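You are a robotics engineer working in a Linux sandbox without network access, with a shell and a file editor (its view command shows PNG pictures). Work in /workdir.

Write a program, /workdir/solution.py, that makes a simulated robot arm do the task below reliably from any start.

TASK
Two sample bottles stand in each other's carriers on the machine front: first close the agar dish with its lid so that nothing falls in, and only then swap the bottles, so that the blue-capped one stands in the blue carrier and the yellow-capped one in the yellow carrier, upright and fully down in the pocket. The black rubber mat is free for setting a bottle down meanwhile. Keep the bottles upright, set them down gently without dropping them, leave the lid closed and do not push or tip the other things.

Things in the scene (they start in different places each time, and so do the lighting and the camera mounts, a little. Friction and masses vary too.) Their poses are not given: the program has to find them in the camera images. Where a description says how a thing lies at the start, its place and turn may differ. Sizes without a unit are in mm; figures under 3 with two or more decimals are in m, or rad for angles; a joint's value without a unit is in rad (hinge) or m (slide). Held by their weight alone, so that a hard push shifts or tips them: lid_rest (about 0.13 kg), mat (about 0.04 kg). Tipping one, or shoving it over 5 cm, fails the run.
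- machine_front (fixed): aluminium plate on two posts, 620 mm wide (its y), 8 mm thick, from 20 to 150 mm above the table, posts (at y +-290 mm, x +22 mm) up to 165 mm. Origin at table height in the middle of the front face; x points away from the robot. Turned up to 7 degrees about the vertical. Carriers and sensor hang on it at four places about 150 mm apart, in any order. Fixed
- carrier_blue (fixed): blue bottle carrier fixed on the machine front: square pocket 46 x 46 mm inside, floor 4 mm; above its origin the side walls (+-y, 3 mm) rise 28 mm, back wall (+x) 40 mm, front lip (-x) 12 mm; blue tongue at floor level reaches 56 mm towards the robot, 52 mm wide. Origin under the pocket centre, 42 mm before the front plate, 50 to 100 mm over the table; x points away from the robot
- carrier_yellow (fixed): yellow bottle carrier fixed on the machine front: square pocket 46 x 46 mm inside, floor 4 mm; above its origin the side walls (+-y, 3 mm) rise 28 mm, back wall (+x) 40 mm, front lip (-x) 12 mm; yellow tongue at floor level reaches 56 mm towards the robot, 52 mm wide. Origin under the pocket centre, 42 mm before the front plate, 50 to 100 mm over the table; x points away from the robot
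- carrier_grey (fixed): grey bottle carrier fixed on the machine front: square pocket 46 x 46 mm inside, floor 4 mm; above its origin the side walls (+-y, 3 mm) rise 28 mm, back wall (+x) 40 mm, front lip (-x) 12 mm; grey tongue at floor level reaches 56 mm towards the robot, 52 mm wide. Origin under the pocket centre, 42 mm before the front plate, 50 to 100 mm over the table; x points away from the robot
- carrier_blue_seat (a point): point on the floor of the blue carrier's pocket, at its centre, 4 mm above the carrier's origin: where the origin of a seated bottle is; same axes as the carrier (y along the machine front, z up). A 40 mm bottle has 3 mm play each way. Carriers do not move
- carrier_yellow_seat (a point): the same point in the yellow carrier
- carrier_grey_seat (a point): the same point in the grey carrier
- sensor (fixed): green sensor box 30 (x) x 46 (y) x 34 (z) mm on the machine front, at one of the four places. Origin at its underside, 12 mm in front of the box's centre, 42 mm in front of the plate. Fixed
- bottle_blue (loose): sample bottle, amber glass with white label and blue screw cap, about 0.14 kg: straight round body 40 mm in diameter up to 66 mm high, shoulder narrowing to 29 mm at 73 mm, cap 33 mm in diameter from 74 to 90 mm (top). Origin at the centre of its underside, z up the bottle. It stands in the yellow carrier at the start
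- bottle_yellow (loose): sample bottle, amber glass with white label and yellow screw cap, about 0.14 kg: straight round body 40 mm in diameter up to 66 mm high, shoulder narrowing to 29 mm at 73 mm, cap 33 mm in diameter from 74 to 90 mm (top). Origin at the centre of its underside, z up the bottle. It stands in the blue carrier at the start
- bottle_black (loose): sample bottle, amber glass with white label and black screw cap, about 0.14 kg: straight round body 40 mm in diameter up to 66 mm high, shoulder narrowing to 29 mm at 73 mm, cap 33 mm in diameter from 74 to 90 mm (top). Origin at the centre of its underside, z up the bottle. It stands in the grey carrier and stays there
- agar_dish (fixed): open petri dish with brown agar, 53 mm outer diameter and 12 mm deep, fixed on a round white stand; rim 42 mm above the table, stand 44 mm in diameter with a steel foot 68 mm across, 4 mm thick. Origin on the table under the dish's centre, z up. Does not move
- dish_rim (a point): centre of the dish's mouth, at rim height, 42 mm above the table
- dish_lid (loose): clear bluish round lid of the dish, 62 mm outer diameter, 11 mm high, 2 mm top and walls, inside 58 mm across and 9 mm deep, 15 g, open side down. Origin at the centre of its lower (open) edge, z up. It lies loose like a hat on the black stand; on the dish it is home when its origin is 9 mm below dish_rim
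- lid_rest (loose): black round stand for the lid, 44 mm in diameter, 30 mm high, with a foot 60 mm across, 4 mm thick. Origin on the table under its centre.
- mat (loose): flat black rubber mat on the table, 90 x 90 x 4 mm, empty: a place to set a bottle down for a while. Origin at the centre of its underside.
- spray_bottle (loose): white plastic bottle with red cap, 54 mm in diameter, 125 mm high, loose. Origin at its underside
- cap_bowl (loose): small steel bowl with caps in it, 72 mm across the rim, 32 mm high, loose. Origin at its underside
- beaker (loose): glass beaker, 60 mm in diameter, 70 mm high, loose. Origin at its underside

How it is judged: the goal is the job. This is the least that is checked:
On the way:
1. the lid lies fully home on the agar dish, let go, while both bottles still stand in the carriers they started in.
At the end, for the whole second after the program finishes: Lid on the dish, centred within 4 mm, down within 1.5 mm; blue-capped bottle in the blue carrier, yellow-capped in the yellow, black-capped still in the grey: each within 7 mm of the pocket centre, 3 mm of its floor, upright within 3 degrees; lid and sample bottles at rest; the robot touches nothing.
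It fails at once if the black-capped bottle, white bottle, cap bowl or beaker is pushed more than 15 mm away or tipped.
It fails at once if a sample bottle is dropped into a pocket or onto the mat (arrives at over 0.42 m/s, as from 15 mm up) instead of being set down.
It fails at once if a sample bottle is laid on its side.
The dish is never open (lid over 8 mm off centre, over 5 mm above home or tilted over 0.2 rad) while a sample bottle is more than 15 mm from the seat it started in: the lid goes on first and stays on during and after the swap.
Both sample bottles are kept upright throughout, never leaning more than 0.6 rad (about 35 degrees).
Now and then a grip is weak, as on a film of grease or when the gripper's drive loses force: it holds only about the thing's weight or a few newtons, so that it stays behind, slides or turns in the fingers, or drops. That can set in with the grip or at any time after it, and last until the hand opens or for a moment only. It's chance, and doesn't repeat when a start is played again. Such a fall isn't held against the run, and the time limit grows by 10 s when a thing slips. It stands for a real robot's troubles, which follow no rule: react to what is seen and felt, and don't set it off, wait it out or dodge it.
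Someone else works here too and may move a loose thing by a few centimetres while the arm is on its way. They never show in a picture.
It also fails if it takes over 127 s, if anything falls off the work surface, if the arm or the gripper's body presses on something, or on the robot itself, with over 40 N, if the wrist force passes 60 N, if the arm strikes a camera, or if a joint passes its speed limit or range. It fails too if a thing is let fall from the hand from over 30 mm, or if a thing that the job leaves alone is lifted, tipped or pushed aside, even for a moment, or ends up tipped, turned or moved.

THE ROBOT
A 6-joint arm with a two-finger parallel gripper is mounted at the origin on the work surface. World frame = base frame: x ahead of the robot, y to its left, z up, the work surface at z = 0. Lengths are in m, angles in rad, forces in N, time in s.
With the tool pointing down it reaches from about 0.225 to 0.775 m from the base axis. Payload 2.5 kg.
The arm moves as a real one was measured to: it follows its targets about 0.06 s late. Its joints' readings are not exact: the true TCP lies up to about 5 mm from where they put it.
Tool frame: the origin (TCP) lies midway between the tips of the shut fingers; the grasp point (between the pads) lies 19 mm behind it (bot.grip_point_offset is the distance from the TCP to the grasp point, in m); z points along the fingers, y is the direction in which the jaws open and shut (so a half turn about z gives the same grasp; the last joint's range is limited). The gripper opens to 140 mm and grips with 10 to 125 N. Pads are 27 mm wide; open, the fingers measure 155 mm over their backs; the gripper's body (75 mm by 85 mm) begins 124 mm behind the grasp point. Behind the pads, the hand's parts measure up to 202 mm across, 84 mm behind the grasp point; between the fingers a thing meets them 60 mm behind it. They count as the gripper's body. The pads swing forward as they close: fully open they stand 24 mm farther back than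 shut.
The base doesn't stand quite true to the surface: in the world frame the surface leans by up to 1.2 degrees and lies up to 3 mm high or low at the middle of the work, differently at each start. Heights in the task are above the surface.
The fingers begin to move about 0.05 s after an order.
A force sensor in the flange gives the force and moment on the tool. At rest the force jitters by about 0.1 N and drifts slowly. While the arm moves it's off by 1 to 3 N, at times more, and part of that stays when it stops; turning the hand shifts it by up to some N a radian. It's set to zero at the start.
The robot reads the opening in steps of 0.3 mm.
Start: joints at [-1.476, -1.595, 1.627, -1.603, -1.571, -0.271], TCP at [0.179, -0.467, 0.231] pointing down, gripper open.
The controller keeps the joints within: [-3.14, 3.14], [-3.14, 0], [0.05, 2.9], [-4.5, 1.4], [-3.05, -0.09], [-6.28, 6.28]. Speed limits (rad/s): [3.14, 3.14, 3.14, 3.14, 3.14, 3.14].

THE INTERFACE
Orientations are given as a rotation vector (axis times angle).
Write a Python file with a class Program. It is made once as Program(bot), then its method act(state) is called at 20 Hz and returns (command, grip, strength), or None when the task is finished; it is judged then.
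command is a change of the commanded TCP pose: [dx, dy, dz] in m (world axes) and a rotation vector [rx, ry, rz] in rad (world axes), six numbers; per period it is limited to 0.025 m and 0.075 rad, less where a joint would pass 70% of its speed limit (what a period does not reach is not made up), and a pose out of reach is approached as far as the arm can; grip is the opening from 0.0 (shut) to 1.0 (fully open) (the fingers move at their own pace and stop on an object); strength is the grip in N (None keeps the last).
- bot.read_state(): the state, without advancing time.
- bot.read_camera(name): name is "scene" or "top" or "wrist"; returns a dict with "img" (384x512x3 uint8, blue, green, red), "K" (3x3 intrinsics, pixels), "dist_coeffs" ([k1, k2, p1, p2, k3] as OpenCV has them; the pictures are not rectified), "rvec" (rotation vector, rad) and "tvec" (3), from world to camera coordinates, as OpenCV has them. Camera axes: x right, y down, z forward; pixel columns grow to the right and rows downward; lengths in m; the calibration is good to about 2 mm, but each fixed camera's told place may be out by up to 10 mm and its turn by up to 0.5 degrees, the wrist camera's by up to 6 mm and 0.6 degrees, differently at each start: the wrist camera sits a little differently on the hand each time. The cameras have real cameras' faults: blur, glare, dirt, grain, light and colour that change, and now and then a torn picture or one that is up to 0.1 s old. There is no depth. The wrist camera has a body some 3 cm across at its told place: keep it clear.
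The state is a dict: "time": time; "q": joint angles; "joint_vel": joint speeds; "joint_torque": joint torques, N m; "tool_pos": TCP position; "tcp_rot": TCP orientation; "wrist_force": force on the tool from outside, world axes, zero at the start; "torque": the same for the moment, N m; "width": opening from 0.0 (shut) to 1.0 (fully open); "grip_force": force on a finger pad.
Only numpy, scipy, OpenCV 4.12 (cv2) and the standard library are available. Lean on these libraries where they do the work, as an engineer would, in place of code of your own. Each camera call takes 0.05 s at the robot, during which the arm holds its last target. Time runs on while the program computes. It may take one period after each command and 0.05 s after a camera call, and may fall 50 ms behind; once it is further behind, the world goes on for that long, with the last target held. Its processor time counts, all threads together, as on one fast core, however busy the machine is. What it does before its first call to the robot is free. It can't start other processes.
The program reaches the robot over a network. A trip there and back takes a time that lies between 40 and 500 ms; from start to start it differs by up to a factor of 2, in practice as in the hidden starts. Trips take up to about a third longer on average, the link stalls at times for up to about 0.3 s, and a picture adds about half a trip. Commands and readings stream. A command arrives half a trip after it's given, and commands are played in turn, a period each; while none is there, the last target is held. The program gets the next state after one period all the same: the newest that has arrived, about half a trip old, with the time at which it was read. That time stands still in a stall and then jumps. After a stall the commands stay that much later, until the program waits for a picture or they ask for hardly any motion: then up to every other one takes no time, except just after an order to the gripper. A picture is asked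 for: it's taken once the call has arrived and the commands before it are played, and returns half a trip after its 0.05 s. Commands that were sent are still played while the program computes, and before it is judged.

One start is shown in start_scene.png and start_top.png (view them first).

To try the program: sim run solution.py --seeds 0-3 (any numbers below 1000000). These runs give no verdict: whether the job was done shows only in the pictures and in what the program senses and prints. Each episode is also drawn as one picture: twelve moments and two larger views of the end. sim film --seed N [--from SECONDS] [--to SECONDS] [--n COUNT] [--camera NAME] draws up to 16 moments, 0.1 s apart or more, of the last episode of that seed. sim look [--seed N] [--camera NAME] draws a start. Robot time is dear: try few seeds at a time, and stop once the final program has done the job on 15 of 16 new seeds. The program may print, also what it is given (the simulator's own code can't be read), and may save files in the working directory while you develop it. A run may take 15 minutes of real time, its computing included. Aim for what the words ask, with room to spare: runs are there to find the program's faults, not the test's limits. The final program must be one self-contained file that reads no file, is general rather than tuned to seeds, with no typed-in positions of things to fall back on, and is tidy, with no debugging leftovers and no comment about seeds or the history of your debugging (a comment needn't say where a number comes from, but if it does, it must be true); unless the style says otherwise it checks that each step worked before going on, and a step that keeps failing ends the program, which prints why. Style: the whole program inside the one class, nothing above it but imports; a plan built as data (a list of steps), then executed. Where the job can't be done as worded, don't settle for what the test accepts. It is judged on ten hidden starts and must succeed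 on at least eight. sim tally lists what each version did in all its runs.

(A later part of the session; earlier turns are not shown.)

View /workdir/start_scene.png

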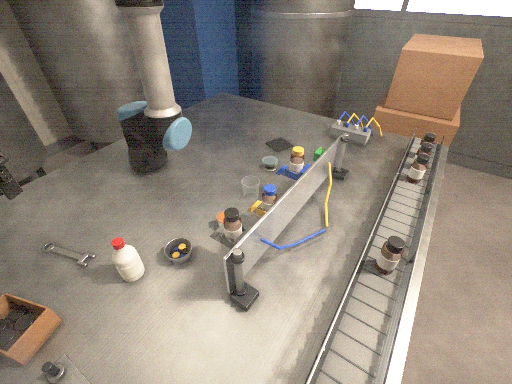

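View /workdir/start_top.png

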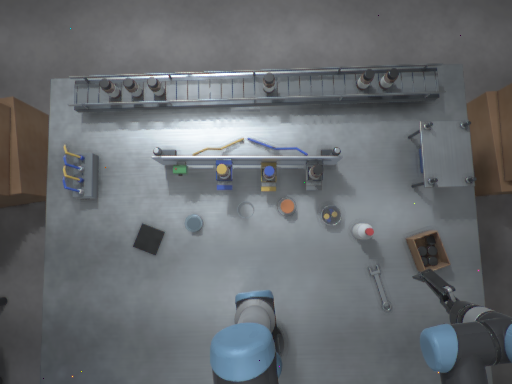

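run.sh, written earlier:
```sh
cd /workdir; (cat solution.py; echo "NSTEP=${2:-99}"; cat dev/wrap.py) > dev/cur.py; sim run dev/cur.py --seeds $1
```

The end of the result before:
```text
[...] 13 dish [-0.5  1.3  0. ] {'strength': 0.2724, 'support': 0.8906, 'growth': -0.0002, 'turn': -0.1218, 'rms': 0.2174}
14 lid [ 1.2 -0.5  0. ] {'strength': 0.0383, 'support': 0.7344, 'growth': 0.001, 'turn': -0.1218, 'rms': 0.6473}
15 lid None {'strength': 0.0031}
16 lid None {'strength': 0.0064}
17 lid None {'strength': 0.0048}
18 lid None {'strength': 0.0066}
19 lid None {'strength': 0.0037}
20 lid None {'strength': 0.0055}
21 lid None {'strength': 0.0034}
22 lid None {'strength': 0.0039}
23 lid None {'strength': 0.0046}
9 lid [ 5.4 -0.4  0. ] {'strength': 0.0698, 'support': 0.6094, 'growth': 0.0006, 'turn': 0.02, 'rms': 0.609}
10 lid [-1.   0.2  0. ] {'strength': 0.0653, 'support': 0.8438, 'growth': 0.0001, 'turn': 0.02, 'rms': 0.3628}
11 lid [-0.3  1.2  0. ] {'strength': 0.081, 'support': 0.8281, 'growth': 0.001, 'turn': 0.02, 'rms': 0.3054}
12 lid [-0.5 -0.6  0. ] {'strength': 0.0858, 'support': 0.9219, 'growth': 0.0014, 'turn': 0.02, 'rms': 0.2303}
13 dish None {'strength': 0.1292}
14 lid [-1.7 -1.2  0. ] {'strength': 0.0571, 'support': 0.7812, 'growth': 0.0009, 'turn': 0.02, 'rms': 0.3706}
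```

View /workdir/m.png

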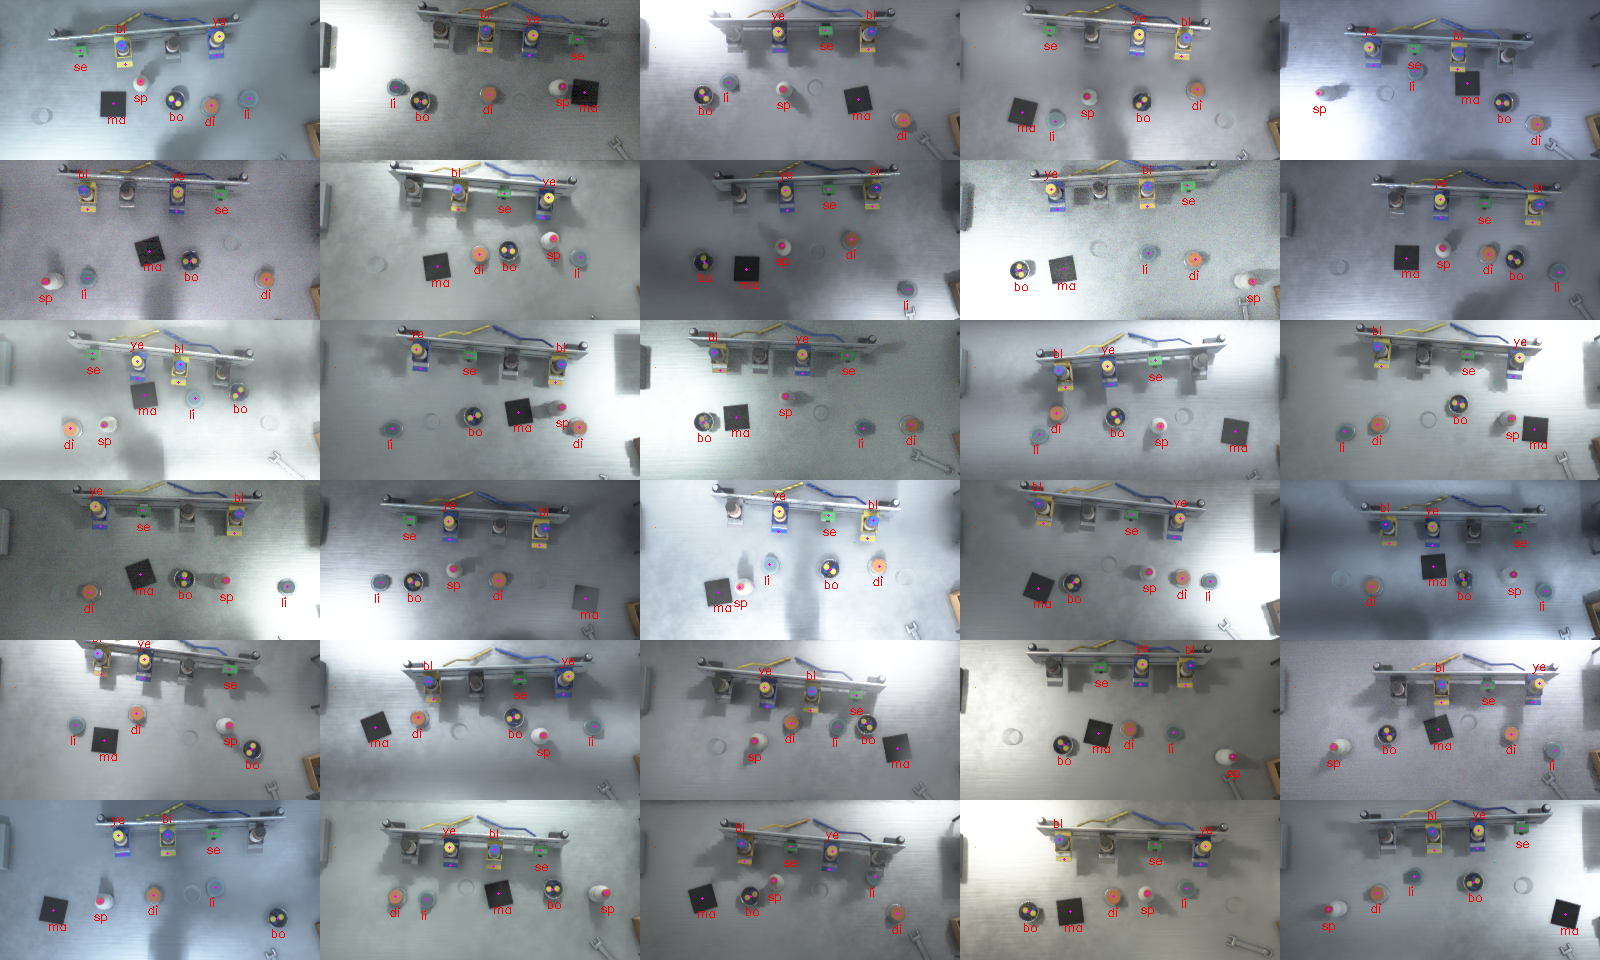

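```bash
cd /workdir; bash dev/run.sh 28,26,18 2>&1 | grep -v "^$"
```

```text
seed 28: ran (10.44 s, 0.18 s of it while the program computed)
  peaks (forces smoothed over 0.04 s; joint_speed as a share of its limit): {'wrist_N': 1.88, 'joint_speed': 0.43}
  printed:
    0.0 == find everything
    1.5 == measure the dish
    Traceback (most recent call last):
      File "/workdir/dev/cur.py", line 875, in act
        try: r=super().act(st)
               ~~~~~~~~~~~^^^^
      File "/workdir/dev/cur.py", line 84, in act
        return next(self.script, None)
      File "/workdir/dev/cur.py", line 90, in execute
        yield from step()
      File "/workdir/dev/cur.py", line 847, in g
        s.say('== '+n); yield from f()
                        ^^^^^^^^^^^^^^
      File "/workdir/dev/cur.py", line 115, in measure_dish
        yaw, entry = self.way_in("dish", self.lid_home() - self.LID_GRIP[3] * self.UP, self.LID_GRIP)
                     ~~~~~~~~~~~^^^^^^^^^^^^^^^^^^^^^^^^^^^^^^^^^^^^^^^^^^^^^^^^^^^^^^^^^^^^^^^^^^^^^
      File "/workdir/dev/cur.py", line 864, in way_in
        r=super().way_in(*a); s.say('  way_in',a[0],round(np.degrees(r[0]-s.facing())),r[1]*1e3); return r
      File "/workdir/dev/cur.py", line 469, in way_in
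        for place, radius, top in self.surroundings(name):
                                  ~~~~~~~~~~~~~~~~~^^^^^^
      File "/workdir/dev/cur.py", line 451, in surroundings
        things.append((seat, 0.03, seat[2] + self.BOTTLE_HEIGHT))
                                             ^^^^^^^^^^^^^^^^^^
    AttributeError: 'Program' object has no attribute 'BOTTLE_HEIGHT'
    
    data/r_55810_18955
seed 26: ran (13.98 s, 0.16 s of it while the program computed)
  peaks (forces smoothed over 0.04 s; joint_speed as a share of its limit): {'wrist_N': 2.82, 'joint_speed': 0.42}
  printed:
    0.0 == find everything
    2.4 == measure the dish
    Traceback (most recent call last):
      File "/workdir/dev/cur.py", line 875, in act
        try: r=super().act(st)
               ~~~~~~~~~~~^^^^
      File "/workdir/dev/cur.py", line 84, in act
        return next(self.script, None)
      File "/workdir/dev/cur.py", line 90, in execute
        yield from step()
      File "/workdir/dev/cur.py", line 847, in g
        s.say('== '+n); yield from f()
                        ^^^^^^^^^^^^^^
      File "/workdir/dev/cur.py", line 115, in measure_dish
        yaw, entry = self.way_in("dish", self.lid_home() - self.LID_GRIP[3] * self.UP, self.LID_GRIP)
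                     ~~~~~~~~~~~^^^^^^^^^^^^^^^^^^^^^^^^^^^^^^^^^^^^^^^^^^^^^^^^^^^^^^^^^^^^^^^^^^^^^
      File "/workdir/dev/cur.py", line 864, in way_in
        r=super().way_in(*a); s.say('  way_in',a[0],round(np.degrees(r[0]-s.facing())),r[1]*1e3); return r
      File "/workdir/dev/cur.py", line 469, in way_in
        for place, radius, top in self.surroundings(name):
                                  ~~~~~~~~~~~~~~~~~^^^^^^
      File "/workdir/dev/cur.py", line 451, in surroundings
        things.append((seat, 0.03, seat[2] + self.BOTTLE_HEIGHT))
                                             ^^^^^^^^^^^^^^^^^^
    AttributeError: 'Program' object has no attribute 'BOTTLE_HEIGHT'
    
    data/r_41699_18959
seed 18: ran (11.53 s, 0.16 s of it while the program computed)
  peaks (forces smoothed over 0.04 s; joint_speed as a share of its limit): {'wrist_N': 5.58, 'joint_speed': 0.43}
  printed:
    0.0 == find everything
    1.7 == measure the dish
    Traceback (most recent call last):
      File "/workdir/dev/cur.py", line 875, in act
        try: r=super().act(st)
               ~~~~~~~~~~~^^^^
      File "/workdir/dev/cur.py", line 84, in act
        return next(self.script, None)
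      File "/workdir/dev/cur.py", line 90, in execute
        yield from step()
      File "/workdir/dev/cur.py", line 847, in g
        s.say('== '+n); yield from f()
                        ^^^^^^^^^^^^^^
      File "/workdir/dev/cur.py", line 115, in measure_dish
        yaw, entry = self.way_in("dish", self.lid_home() - self.LID_GRIP[3] * self.UP, self.LID_GRIP)
                     ~~~~~~~~~~~^^^^^^^^^^^^^^^^^^^^^^^^^^^^^^^^^^^^^^^^^^^^^^^^^^^^^^^^^^^^^^^^^^^^^
      File "/workdir/dev/cur.py", line 864, in way_in
        r=super().way_in(*a); s.say('  way_in',a[0],round(np.degrees(r[0]-s.facing())),r[1]*1e3); return r
      File "/workdir/dev/cur.py", line 469, in way_in
        for place, radius, top in self.surroundings(name):
                                  ~~~~~~~~~~~~~~~~~^^^^^^
      File "/workdir/dev/cur.py", line 451, in surroundings
        things.append((seat, 0.03, seat[2] + self.BOTTLE_HEIGHT))
                                             ^^^^^^^^^^^^^^^^^^
    AttributeError: 'Program' object has no attribute 'BOTTLE_HEIGHT'
    
    data/r_3346_18955
seed 18 drawn, picture: /workdir/pics/film_7_18.png
seed 26 drawn, picture: /workdir/pics/film_7_26.png
seed 28 drawn, picture: /workdir/pics/film_7_28.png
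3 run
```

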